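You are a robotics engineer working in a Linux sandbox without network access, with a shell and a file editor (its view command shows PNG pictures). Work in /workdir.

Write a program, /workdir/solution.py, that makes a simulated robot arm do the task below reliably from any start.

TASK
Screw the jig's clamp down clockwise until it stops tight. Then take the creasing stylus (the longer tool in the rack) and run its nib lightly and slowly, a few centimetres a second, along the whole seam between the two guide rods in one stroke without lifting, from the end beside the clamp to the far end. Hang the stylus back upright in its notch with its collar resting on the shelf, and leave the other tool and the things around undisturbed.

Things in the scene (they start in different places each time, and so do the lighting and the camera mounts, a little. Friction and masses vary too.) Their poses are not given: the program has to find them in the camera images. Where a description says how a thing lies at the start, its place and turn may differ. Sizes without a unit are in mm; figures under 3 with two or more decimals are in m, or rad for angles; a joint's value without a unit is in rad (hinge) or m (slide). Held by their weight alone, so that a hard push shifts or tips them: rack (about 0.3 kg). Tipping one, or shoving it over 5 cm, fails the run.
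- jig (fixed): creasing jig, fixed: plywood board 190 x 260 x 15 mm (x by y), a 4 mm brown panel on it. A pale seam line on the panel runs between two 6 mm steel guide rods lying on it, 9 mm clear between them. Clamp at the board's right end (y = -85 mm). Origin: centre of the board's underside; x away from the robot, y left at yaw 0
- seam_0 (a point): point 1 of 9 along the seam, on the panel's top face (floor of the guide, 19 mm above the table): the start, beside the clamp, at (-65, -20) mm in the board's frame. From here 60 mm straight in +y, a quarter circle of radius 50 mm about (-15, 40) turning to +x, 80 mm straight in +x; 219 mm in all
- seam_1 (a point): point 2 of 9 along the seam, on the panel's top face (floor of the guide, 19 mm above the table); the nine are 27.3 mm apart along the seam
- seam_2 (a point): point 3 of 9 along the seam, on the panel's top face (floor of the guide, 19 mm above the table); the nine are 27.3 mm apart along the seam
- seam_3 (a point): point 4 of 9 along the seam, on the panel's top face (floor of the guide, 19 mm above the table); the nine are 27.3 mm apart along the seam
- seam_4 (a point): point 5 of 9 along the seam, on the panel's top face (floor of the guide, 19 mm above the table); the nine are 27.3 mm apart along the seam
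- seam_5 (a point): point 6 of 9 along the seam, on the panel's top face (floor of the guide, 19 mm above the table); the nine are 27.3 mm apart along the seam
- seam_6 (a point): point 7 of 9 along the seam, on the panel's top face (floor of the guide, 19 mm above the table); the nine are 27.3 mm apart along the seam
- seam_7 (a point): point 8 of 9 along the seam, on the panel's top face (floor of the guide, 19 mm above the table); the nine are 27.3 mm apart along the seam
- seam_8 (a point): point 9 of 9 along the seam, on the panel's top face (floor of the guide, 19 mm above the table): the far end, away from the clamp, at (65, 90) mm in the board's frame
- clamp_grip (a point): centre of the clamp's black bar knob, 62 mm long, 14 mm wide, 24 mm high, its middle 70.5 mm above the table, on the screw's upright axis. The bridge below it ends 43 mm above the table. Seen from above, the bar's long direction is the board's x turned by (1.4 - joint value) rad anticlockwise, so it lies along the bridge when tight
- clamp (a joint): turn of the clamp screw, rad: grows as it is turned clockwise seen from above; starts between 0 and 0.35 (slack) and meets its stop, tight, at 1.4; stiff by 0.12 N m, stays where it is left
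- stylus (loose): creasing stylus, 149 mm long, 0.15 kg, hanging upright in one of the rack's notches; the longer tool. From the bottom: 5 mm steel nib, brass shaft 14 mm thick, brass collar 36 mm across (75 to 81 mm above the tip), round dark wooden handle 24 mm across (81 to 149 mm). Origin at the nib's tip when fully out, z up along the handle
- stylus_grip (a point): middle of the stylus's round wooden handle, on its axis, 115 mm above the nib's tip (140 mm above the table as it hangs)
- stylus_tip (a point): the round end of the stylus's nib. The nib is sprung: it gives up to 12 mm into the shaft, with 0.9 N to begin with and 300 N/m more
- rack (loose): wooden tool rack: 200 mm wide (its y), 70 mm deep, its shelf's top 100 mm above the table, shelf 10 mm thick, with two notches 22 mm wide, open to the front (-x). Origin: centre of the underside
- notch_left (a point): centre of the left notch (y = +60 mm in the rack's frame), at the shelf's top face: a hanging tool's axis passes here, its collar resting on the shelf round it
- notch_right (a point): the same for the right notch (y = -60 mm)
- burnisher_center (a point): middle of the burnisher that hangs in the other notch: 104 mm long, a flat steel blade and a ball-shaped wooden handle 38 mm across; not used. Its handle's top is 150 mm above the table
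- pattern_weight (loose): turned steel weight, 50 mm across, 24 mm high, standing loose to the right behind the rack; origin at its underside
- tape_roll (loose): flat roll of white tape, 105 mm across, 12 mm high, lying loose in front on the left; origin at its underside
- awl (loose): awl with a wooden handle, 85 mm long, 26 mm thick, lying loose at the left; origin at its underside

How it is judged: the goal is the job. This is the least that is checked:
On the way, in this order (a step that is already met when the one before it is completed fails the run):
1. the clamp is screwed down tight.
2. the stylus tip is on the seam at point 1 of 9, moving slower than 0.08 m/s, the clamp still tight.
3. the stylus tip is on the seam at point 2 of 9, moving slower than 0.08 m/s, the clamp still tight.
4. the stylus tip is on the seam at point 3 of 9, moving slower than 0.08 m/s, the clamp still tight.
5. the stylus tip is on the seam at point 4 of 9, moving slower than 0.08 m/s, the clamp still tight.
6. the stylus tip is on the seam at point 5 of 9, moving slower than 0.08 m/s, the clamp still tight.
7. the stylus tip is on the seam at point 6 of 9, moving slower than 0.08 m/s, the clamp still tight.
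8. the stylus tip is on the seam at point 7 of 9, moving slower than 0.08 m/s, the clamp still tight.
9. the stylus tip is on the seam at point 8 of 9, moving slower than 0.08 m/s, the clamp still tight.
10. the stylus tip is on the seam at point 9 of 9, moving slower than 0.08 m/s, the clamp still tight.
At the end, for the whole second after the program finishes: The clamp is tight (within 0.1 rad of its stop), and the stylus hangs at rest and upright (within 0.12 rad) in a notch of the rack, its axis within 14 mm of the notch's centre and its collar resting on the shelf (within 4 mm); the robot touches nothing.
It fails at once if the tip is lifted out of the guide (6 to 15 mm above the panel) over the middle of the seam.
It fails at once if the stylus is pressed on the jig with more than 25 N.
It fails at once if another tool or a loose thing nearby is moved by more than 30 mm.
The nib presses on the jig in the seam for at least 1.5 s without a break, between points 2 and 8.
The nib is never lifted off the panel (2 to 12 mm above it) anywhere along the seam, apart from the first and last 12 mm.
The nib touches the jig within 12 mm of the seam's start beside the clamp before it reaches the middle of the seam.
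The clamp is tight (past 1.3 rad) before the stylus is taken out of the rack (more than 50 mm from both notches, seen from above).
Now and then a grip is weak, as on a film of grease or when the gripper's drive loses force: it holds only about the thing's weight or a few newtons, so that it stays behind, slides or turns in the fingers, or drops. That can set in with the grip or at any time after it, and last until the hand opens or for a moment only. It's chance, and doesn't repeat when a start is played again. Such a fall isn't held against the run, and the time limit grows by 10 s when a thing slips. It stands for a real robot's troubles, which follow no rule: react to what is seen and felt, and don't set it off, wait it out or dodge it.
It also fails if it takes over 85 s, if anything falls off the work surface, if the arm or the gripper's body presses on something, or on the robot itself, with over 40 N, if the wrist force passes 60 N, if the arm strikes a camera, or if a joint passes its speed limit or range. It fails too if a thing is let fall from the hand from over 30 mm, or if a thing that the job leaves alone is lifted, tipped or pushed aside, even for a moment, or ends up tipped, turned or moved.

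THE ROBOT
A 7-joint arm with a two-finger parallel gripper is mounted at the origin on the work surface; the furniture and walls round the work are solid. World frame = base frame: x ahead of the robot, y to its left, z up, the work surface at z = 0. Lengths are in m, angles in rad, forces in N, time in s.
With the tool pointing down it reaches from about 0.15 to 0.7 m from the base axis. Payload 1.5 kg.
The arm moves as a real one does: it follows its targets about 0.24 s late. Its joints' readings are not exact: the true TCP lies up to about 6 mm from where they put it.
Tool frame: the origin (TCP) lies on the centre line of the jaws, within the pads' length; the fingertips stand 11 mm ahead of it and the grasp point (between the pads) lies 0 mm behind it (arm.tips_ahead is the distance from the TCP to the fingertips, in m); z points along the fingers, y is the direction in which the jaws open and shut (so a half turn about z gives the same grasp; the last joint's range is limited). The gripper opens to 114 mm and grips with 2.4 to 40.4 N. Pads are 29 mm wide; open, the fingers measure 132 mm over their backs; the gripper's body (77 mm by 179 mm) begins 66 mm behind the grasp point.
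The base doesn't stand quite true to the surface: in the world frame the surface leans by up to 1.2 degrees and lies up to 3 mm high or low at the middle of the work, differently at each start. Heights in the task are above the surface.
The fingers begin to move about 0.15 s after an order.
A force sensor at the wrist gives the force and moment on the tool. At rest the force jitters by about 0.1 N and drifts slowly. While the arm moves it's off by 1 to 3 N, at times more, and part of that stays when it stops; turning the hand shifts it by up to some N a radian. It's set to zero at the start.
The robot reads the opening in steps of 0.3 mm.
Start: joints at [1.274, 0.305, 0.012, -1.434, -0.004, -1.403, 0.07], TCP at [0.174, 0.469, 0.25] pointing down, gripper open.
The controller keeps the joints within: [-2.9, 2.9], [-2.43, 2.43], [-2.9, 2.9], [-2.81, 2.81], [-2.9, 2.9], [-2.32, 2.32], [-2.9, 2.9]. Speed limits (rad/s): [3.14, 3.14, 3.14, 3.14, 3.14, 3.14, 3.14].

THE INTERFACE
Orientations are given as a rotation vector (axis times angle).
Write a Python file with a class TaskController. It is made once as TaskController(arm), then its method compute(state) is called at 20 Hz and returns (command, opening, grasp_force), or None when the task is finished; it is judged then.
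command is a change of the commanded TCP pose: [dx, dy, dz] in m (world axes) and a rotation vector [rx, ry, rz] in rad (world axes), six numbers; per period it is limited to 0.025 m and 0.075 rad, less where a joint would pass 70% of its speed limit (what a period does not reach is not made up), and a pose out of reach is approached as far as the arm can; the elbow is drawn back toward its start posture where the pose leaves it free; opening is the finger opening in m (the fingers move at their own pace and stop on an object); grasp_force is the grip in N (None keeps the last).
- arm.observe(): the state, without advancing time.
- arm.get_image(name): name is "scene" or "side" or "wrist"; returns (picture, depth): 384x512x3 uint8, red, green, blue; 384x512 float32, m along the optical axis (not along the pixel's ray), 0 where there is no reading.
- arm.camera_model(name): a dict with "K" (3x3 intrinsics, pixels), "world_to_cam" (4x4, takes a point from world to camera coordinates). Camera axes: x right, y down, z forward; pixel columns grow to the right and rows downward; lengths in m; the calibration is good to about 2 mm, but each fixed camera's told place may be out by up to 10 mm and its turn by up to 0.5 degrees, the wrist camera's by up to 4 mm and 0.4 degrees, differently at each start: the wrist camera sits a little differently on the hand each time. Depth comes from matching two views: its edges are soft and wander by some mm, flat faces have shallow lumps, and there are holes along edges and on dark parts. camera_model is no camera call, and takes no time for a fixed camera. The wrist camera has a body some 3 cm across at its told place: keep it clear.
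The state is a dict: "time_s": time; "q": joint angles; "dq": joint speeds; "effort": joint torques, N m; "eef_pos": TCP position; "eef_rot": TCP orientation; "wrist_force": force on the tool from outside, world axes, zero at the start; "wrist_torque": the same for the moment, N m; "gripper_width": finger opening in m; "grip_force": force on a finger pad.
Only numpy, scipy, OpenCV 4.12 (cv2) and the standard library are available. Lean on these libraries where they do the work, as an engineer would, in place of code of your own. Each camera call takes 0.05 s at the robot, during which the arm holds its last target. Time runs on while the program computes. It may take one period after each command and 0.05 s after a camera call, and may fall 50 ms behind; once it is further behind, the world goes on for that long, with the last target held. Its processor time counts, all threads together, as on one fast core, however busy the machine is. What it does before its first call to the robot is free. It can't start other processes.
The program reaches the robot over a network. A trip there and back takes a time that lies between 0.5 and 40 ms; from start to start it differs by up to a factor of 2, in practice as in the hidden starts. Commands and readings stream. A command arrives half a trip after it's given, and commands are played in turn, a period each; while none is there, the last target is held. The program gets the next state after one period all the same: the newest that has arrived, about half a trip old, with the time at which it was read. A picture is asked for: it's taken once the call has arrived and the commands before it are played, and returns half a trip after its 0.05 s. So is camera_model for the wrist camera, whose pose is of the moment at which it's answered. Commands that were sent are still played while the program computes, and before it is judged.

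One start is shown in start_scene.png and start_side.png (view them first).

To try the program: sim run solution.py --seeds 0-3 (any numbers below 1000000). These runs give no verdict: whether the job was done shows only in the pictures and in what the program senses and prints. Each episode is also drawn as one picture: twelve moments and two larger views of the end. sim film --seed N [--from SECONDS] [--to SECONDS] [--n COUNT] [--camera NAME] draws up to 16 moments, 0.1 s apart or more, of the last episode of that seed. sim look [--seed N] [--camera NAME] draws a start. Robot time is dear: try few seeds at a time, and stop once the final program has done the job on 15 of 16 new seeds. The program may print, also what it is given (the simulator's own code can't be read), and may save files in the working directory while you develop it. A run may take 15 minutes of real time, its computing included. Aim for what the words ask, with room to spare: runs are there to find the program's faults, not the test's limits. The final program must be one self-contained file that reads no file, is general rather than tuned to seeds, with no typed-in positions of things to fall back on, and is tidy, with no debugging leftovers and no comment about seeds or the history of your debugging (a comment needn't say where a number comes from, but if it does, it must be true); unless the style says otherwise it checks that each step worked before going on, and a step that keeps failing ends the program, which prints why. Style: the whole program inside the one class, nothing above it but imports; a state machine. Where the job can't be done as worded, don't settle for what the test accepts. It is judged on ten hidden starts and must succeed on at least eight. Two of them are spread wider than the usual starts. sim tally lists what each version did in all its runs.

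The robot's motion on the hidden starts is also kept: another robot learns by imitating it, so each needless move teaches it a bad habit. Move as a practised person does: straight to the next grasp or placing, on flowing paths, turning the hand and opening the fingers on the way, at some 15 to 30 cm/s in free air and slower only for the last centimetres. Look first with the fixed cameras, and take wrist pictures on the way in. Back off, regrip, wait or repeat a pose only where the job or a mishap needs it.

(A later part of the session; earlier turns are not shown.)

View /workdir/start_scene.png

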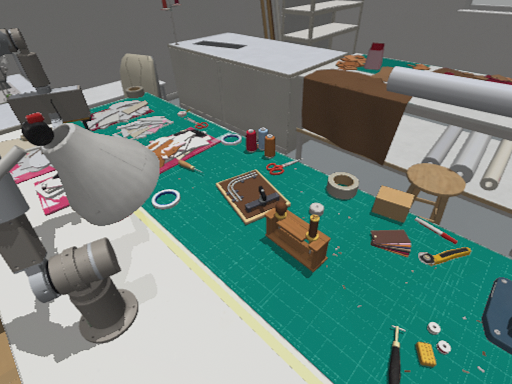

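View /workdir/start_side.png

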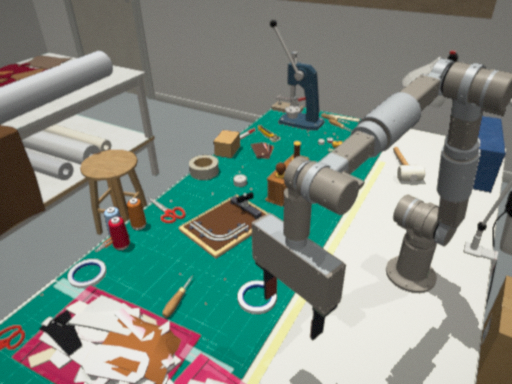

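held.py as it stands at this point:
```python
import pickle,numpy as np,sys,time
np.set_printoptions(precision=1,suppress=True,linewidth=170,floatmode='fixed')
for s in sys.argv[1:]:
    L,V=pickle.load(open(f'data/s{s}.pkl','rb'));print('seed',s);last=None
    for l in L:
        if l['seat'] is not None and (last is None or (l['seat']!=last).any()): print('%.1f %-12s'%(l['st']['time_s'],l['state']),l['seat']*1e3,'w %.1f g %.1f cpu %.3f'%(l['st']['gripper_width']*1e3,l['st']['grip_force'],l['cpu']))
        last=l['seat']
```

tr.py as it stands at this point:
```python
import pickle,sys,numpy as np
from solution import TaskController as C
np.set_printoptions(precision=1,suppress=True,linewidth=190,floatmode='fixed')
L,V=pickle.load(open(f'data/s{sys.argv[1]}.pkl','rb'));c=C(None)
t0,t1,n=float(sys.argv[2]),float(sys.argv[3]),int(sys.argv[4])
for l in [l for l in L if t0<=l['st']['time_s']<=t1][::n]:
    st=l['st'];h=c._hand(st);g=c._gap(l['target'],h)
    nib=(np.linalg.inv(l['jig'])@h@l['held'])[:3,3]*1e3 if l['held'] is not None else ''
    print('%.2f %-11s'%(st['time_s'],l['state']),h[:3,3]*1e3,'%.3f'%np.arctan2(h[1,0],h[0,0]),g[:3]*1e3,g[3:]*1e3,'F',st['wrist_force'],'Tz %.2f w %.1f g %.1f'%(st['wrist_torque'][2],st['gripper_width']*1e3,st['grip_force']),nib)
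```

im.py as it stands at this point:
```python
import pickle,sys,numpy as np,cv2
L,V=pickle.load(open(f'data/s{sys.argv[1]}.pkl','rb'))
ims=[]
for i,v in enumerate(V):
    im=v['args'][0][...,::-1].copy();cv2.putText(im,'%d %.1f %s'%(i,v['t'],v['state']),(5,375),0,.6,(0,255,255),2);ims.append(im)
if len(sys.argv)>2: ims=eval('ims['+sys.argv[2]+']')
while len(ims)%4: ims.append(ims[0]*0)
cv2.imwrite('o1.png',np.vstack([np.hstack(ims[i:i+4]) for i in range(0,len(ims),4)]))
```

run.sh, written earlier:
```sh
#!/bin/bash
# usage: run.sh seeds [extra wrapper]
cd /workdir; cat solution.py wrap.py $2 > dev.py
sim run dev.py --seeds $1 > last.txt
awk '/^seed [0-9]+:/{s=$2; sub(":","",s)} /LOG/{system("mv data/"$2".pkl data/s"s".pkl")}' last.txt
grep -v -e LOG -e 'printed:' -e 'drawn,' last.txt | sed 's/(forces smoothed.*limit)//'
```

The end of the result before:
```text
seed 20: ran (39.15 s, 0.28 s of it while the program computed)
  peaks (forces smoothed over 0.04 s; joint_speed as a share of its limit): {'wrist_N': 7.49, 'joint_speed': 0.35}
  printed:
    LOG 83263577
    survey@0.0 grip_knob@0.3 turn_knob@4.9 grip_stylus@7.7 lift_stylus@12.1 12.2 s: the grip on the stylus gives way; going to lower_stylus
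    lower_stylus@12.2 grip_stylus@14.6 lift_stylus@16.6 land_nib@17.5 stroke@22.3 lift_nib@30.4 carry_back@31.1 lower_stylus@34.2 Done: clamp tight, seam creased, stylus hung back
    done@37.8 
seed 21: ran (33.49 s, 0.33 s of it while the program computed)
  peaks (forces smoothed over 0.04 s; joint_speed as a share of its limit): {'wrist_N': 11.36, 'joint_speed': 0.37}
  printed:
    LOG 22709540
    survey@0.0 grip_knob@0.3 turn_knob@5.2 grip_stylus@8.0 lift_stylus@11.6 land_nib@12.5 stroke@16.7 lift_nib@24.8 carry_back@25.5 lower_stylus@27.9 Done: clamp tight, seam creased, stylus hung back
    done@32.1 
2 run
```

```bash
cd /workdir; cat > inj.sh <<'E'
#!/bin/bash
# usage: inj.sh seeds kind state delay
cat > inj.py <<F
_B2 = TaskController
class TaskController(_B2):
    t0=None; fired=0
    def compute(s, st):
        r=super().compute(st)
        if s.state_name=='$3' and s.t0 is None: s.t0=st['time_s']
        if r is None or s.t0 is None or st['time_s']<s.t0+$4: return r
        if '$2'=='force':
            if r[1]>0.02: s.fired=1
            return r if s.fired else (r[0],r[1],2.4)
        if s.fired<{'drop':5,'slide':1}['$2']:
            s.fired+=1; return r[0],0.028,r[2]
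        return r
F
echo "== $@"; ./run.sh $1 inj.py
E
./inj.sh 22 force stroke 3.5; ./inj.sh 23 force turn_knob 0.3; ./inj.sh 24-25 drop carry_back 1.3;  ./inj.sh 26-27 drop land_nib 0.3; ./inj.sh 28 drop lift_nib 0.45; python sm.py 22; python held.py 22 | grep stroke; sim tally | tail -8
```

```text
== 22 force stroke 3.5
seed 22: ran (33.59 s, 0.32 s of it while the program computed)
  peaks : {'wrist_N': 4.82, 'joint_speed': 0.36}
    survey@0.0 grip_knob@0.3 turn_knob@5.2 grip_stylus@8.0 lift_stylus@11.3 land_nib@12.2 stroke@15.9 19.7 s: weak grip; gripping the standing stylus afresh
    25.2 s: weak grip; gripping the standing stylus afresh
    lift_nib@25.2 carry_back@26.5 lower_stylus@28.7 Done: clamp tight, seam creased, stylus hung back
    done@32.2 
1 run
== 23 force turn_knob 0.3
seed 23: ran (34.83 s, 0.34 s of it while the program computed)
  peaks : {'wrist_N': 3.78, 'joint_speed': 0.38}
    survey@0.0 grip_knob@0.3 turn_knob@4.3 5.8 s: the clamp is not tight; going to grip_knob
    grip_knob@5.7 turn_knob@8.0 grip_stylus@10.3 lift_stylus@13.8 land_nib@14.7 stroke@18.8 lift_nib@27.0 carry_back@27.7 lower_stylus@30.0 Done: clamp tight, seam creased, stylus hung back
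    done@33.4 
1 run
== 24-25 drop carry_back 1.3
seed 24: stopped at 29.82 s: the force at the wrist passed 60 N (29.82 s, 0.17 s of it while the program computed)
  peaks : {'wrist_N': 60.08, 'joint_speed': 0.55}
    survey@0.0 grip_knob@0.3 turn_knob@4.6 grip_stylus@7.2 lift_stylus@10.5 land_nib@11.4 stroke@15.3 lift_nib@23.4 carry_back@24.1 26.0 s: the stylus has left the fingers; going to find_stylus
    find_stylus@26.0 pick_up@26.9 
seed 25: ran (47.9 s, 0.26 s of it while the program computed)
  peaks : {'wrist_N': 45.93, 'joint_speed': 0.35}
    survey@0.0 grip_knob@0.3 turn_knob@4.9 grip_stylus@7.5 lift_stylus@11.3 land_nib@12.2 stroke@16.7 lift_nib@24.8 carry_back@25.5 27.4 s: the stylus has left the fingers; going to find_stylus
    find_stylus@27.4 pick_up@28.5 31.8 s: the lying stylus is lost from view; going to find_stylus
    find_stylus@31.8 pick_up@34.6 37.1 s: the lying stylus is lost from view; going to find_stylus
    find_stylus@37.0 pick_up@39.5 41.8 s: the lying stylus is lost from view; going to find_stylus
    find_stylus@41.8 pick_up@44.2 Stopped in state pick_up: the lying stylus is lost from view (4 times)
2 run
== 26-27 drop land_nib 0.3
seed 26: ran (27.55 s, 0.26 s of it while the program computed)
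  peaks : {'wrist_N': 20.49, 'joint_speed': 0.34}
    survey@0.0 grip_knob@0.3 turn_knob@5.1 grip_stylus@7.6 lift_stylus@10.9 land_nib@11.8 13.2 s: the stylus has slipped too far to crease with; going to carry_back
    carry_back@13.1 lower_stylus@14.6 17.9 s: the stylus does not go into its notch; going to lower_stylus
    20.5 s: the stylus does not go into its notch; going to lower_stylus
    23.4 s: the stylus does not go into its notch; going to lower_stylus
    Stopped in state lower_stylus: the stylus does not go into its notch (4 times)
seed 27: ran (26.21 s, 0.11 s of it while the program computed)
  peaks : {'wrist_N': 25.76, 'joint_speed': 0.37}
    survey@0.0 grip_knob@0.3 turn_knob@4.8 grip_stylus@7.5 lift_stylus@11.1 land_nib@12.0 13.9 s: the stylus has slipped too far to crease with; going to carry_back
    carry_back@13.8 lower_stylus@15.8 18.2 s: the stylus does not go into its notch; going to lower_stylus
    20.4 s: the stylus does not go into its notch; going to lower_stylus
    22.6 s: the stylus does not go into its notch; going to lower_stylus
    Stopped in state lower_stylus: the stylus does not go into its notch (4 times)
2 run
== 28 drop lift_nib 0.45
seed 28: ran (43.83 s, 0.21 s of it while the program computed)
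  peaks : {'wrist_N': 14.65, 'joint_speed': 0.37}
    survey@0.0 grip_knob@0.3 turn_knob@4.8 grip_stylus@7.5 lift_stylus@10.5 land_nib@11.4 stroke@15.1 lift_nib@23.3 carry_back@24.0 24.4 s: the stylus has left the fingers; going to find_stylus
    find_stylus@24.4 30.4 s: the dropped stylus is not seen; going to find_stylus
    34.4 s: the dropped stylus is not seen; going to find_stylus
    38.4 s: the dropped stylus is not seen; going to find_stylus
    Stopped in state find_stylus: the dropped stylus is not seen (4 times)
1 run
22 Fz 0.9 2.0 2.7 Ty ptp 0.13 lat 2.3 z [12.9 18.0] vmax 0.043 q7max 1.76 q4 -0.83 Tz 0.65 weak 107 [(19.49, 2.4), (19.6, 2.4), (19.65, 2.4), (19.7, 2.4)]
16.9 stroke       [  1.1 105.6   4.0] w 23.3 g 35.0 cpu 0.024
17.8 stroke       [  1.1 105.6   4.6] w 23.3 g 35.0 cpu 0.029
18.6 stroke       [  1.2 105.7   1.9] w 23.3 g 35.0 cpu 0.033
19.5 stroke       [  1.2 105.7   3.5] w 23.9 g 2.4 cpu 0.033
20.6 stroke       [  1.3 103.0  -5.1] w 23.3 g 35.0 cpu 0.017
21.4 stroke       [  1.2 103.0   0.3] w 23.3 g 25.9 cpu 0.023
22.3 stroke       [  1.1 102.9   5.1] w 23.3 g 25.9 cpu 0.036
23.2 stroke       [  1.1 102.9   6.2] w 23.3 g 25.9 cpu 0.026
24.0 stroke       [  1.1 102.9   6.8] w 23.3 g 25.9 cpu 0.025
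24.9 stroke       [  1.1 102.9   6.0] w 23.3 g 25.9 cpu 0.024
version 7, dev.py: 3 runs, on seeds 18-20; peak wrist force 6 N, highest fall 111 mm, largest shift of a thing to be left alone 0 mm
version 8, dev.py: 2 runs, on seeds 20-21; peak wrist force 11 N, highest fall 0 mm, largest shift of a thing to be left alone 0 mm
version 9, dev.py: 1 runs, on seeds 22; peak wrist force 5 N, highest fall 0 mm, largest shift of a thing to be left alone 0 mm
version 10, dev.py: 1 runs, on seeds 23; peak wrist force 4 N, highest fall 0 mm, largest shift of a thing to be left alone 0 mm
version 11, dev.py: 2 runs, on seeds 24-25; peak wrist force 60 N, highest fall 112 mm, largest shift of a thing to be left alone 36 mm
version 12, dev.py: 2 runs, on seeds 26-27; peak wrist force 26 N, highest fall 25 mm, largest shift of a thing to be left alone 0 mm
version 13, dev.py: 1 runs, on seeds 28; peak wrist force 15 N, highest fall 112 mm, largest shift of a thing to be left alone 0 mm
The program as it stands hasn't run.
mv: cannot stat 'data/21873897.pkl': No such file or directory
```

```bash
cd /workdir; python tr.py 22 24.9 27 3 | cut -c1-20,95-200; ls -t pics | head -8; python im.py 25 -12:; cp o1.png o2.png; python im.py 26 8:16; cp o1.png o3.png; python im.py 28 -8:; python held.py 26 27; sim film --seed 24 --from 25.3 --to 29.9 --n 12
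```

View /workdir/o2.png

View /workdir/o3.png

View /workdir/o1.png

```text
24.97 stroke      [6.4] Tz 0.02 w 23.3 g 25.9 [60.8 90.0 15.1]
25.12 stroke      [6.2] Tz 0.01 w 23.3 g 25.9 [63.6 89.6 15.0]
25.27 lift_nib    [6.3] Tz 0.01 w 23.3 g 25.9 [64.5 89.5 15.1]
25.42 lift_nib    [6 Tz 0.02 w 30.5 g 0.0 [66.0 89.9 15.2]
25.57 lift_nib    [6 Tz 0.02 w 23.3 g 34.9 [65.9 90.2 15.1]
25.72 lift_nib    [6 Tz 0.02 w 23.3 g 34.9 [65.8 90.2 15.1]
25.92 lift_nib    [6 Tz 0.02 w 23.3 g 34.9 [65.5 90.2 15.0]
26.07 lift_nib    [6.1] Tz 0.02 w 23.3 g 34.9 [63.0 90.0 17.7]
26.27 lift_nib    [6.8] Tz 0.02 w 23.3 g 34.9 [62.0 89.5 30.7]
26.42 lift_nib    [6.4] Tz 0.01 w 23.3 g 34.9 [63.7 89.9 46.5]
26.57 carry_back  [6.9] Tz 0.02 w 23.3 g 34.9 [64.6 89.8 71.7]
26.72 carry_back  [60.5 -0.9] Tz 0.03 w 23.3 g 34.9 [63.8 89.1 97.6]
26.87 carry_back  [61.0 -1.0] Tz 0.02 w 23.3 g 34.9 [ 56.5  84.5 117.5]
film_40_28.png
film_39_27.png
film_39_26.png
film_37_25.png
film_37_24.png
film_35_23.png
film_34_22.png
film_33_21.png
seed 26
10.9 lift_stylus  [ -0.3 104.2   2.9] w 23.3 g 35.0 cpu 0.001
11.4 lift_stylus  [ -0.0 104.2   2.5] w 23.3 g 35.0 cpu 0.025
11.8 land_nib     [  0.1 104.2   3.3] w 23.3 g 35.0 cpu 0.018
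13.1 carry_back   [ -1.0 143.8 -61.5] w 24.9 g 32.8 cpu 0.065
14.9 lower_stylus [ -1.0 143.8 -90.3] w 24.9 g 32.9 cpu 0.045
18.1 lower_stylus [ -0.7 143.9 -64.7] w 24.9 g 32.8 cpu 0.041
20.7 lower_stylus [ -0.7 143.9 -65.3] w 24.9 g 32.9 cpu 0.041
23.6 lower_stylus [ -0.8 143.9 -68.9] w 24.9 g 32.9 cpu 0.042
seed 27
11.1 lift_stylus  [ -0.5 103.6   3.6] w 23.3 g 35.0 cpu 0.001
11.6 lift_stylus  [ -0.2 103.2   1.2] w 23.3 g 35.0 cpu 0.032
12.0 land_nib     [  0.1 102.9  -1.7] w 23.3 g 35.0 cpu 0.026
13.8 carry_back   [  4.9 145.1 159.0] w 24.3 g 33.0 cpu 0.058
16.1 lower_stylus [  4.7 145.1 154.7] w 24.3 g 33.0 cpu 0.041
18.4 lower_stylus [  4.7 145.2 155.4] w 24.3 g 33.1 cpu 0.043
20.6 lower_stylus [  4.4 145.2 132.7] w 24.3 g 33.1 cpu 0.046
22.8 lower_stylus [  4.4 145.2 127.0] w 24.3 g 33.1 cpu 0.043
picture: /workdir/pics/part_0_24.png
```

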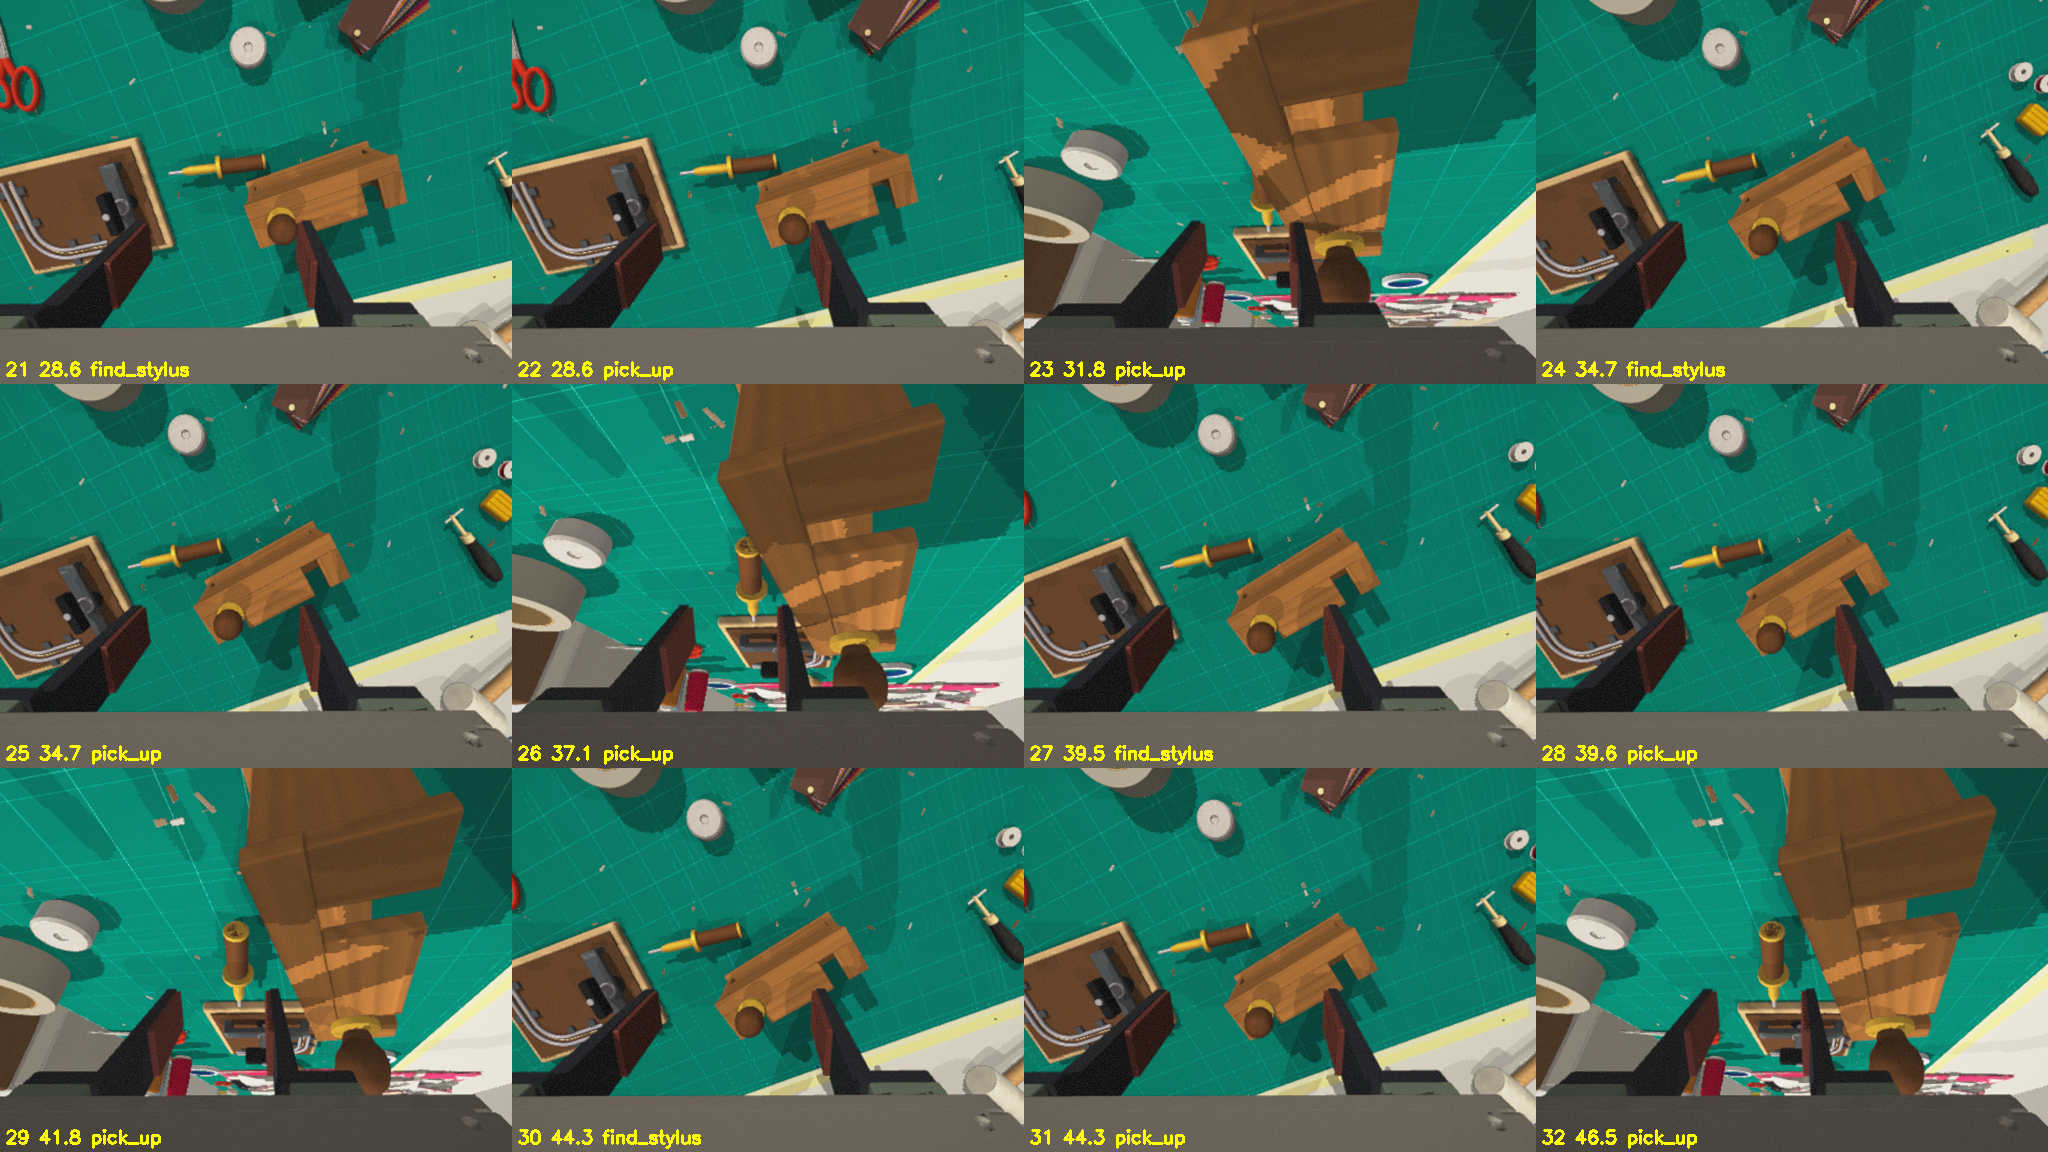

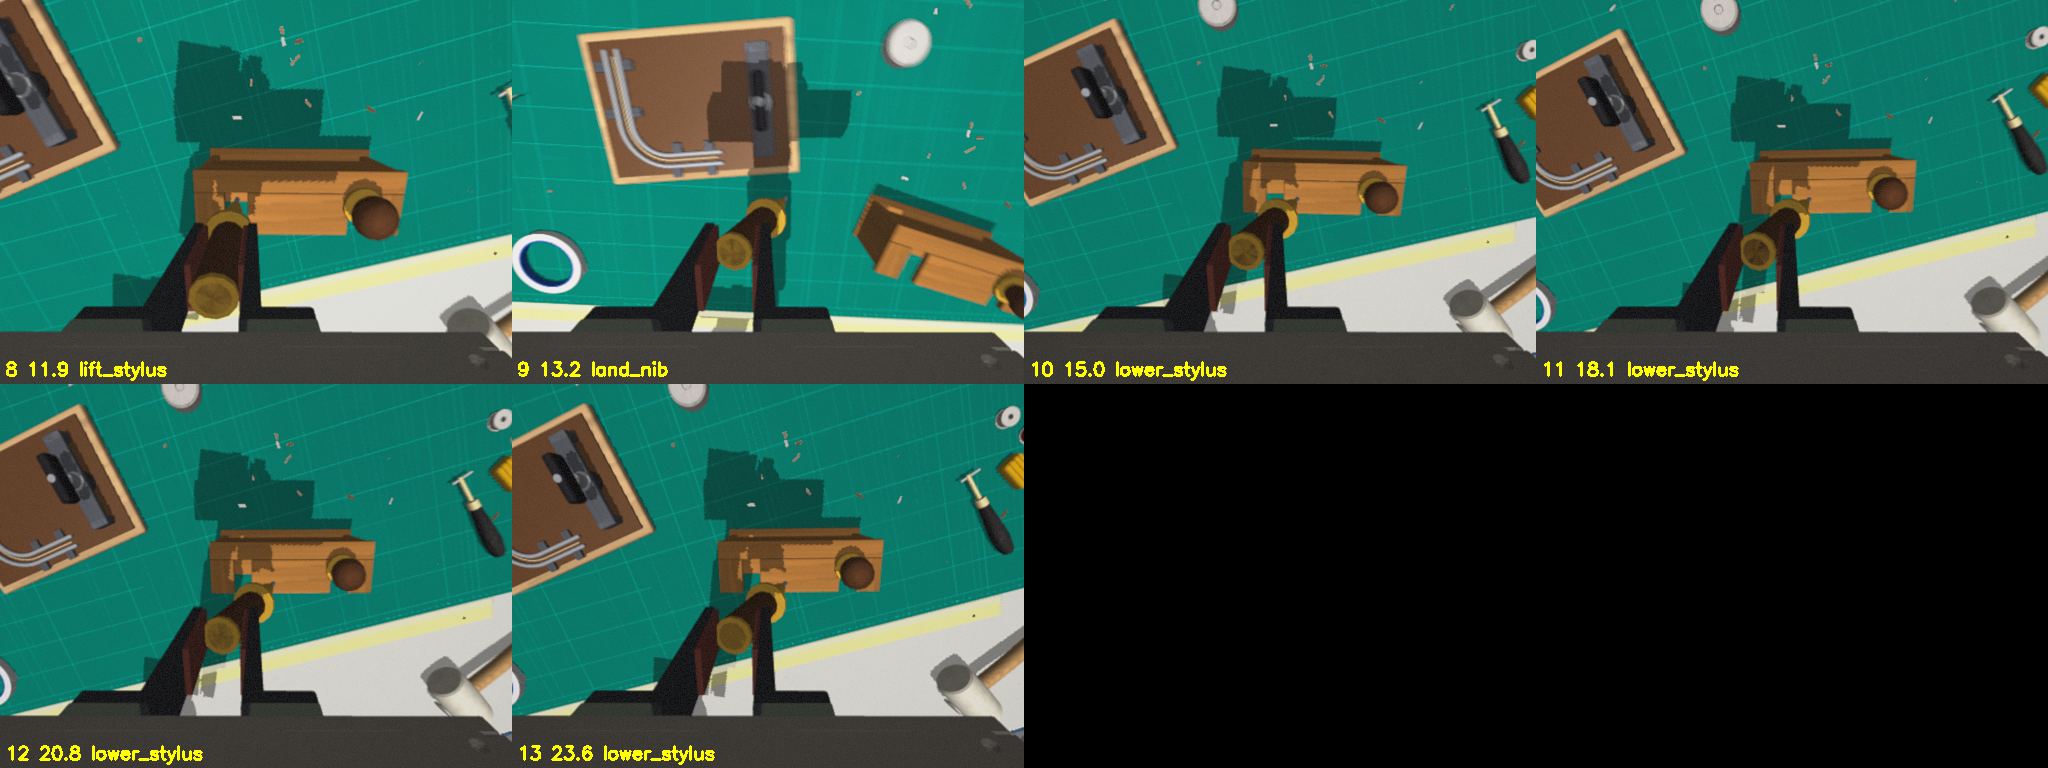

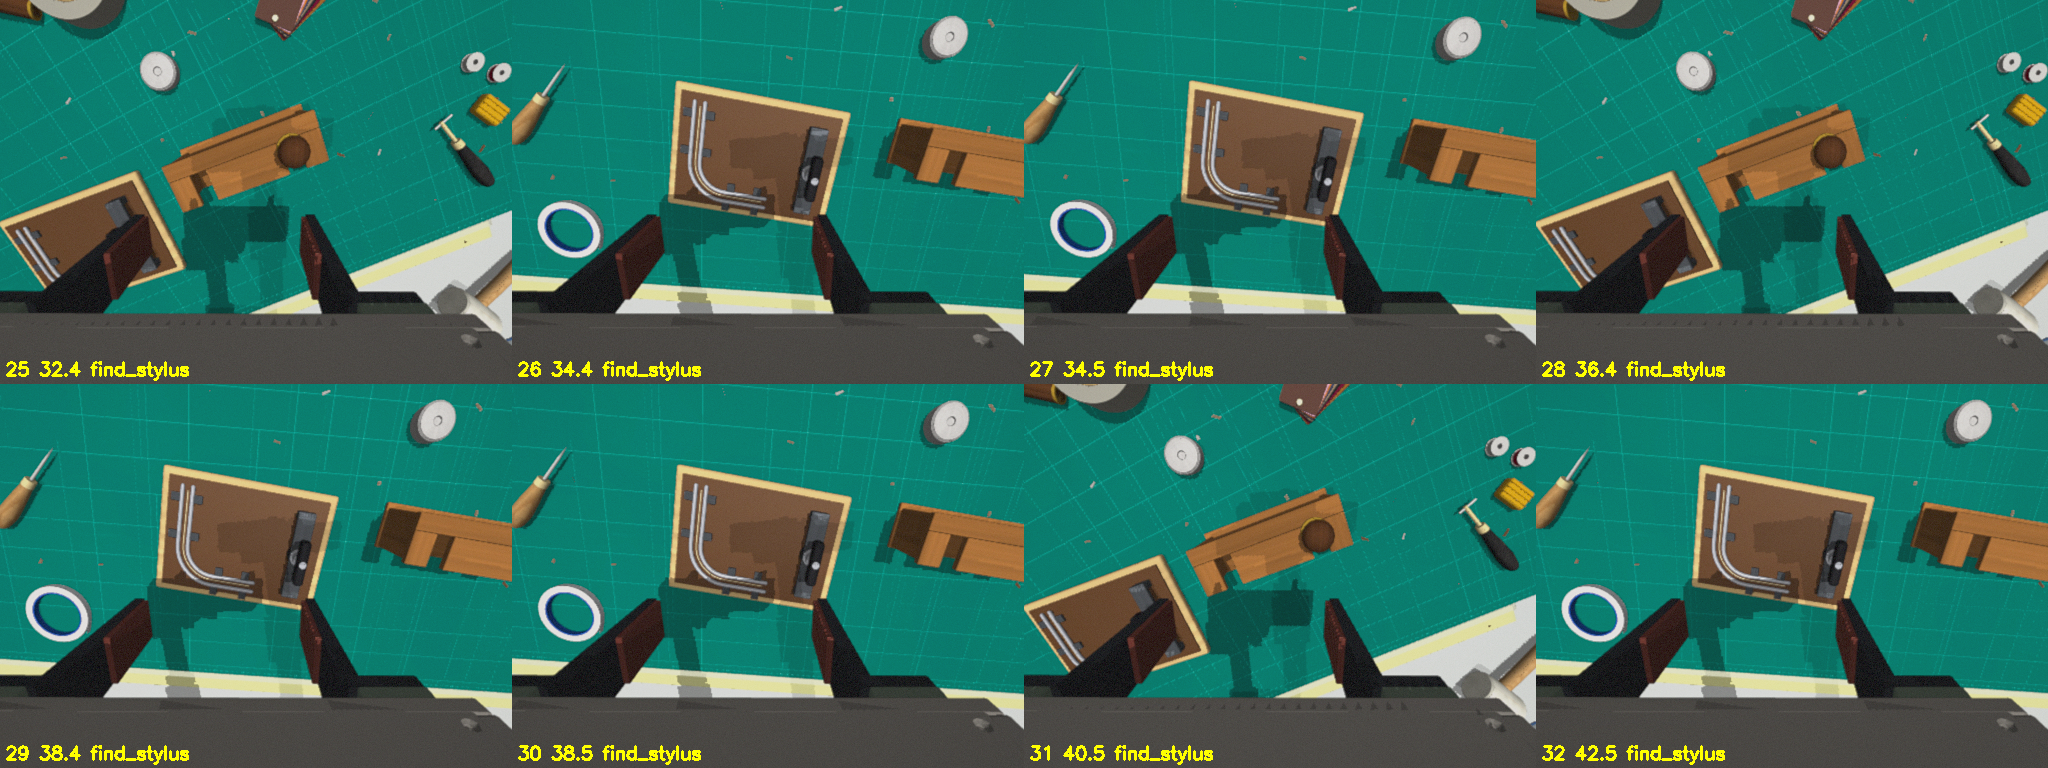

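View /workdir/pics/film_40_28.png

View /workdir/pics/part_0_24.png

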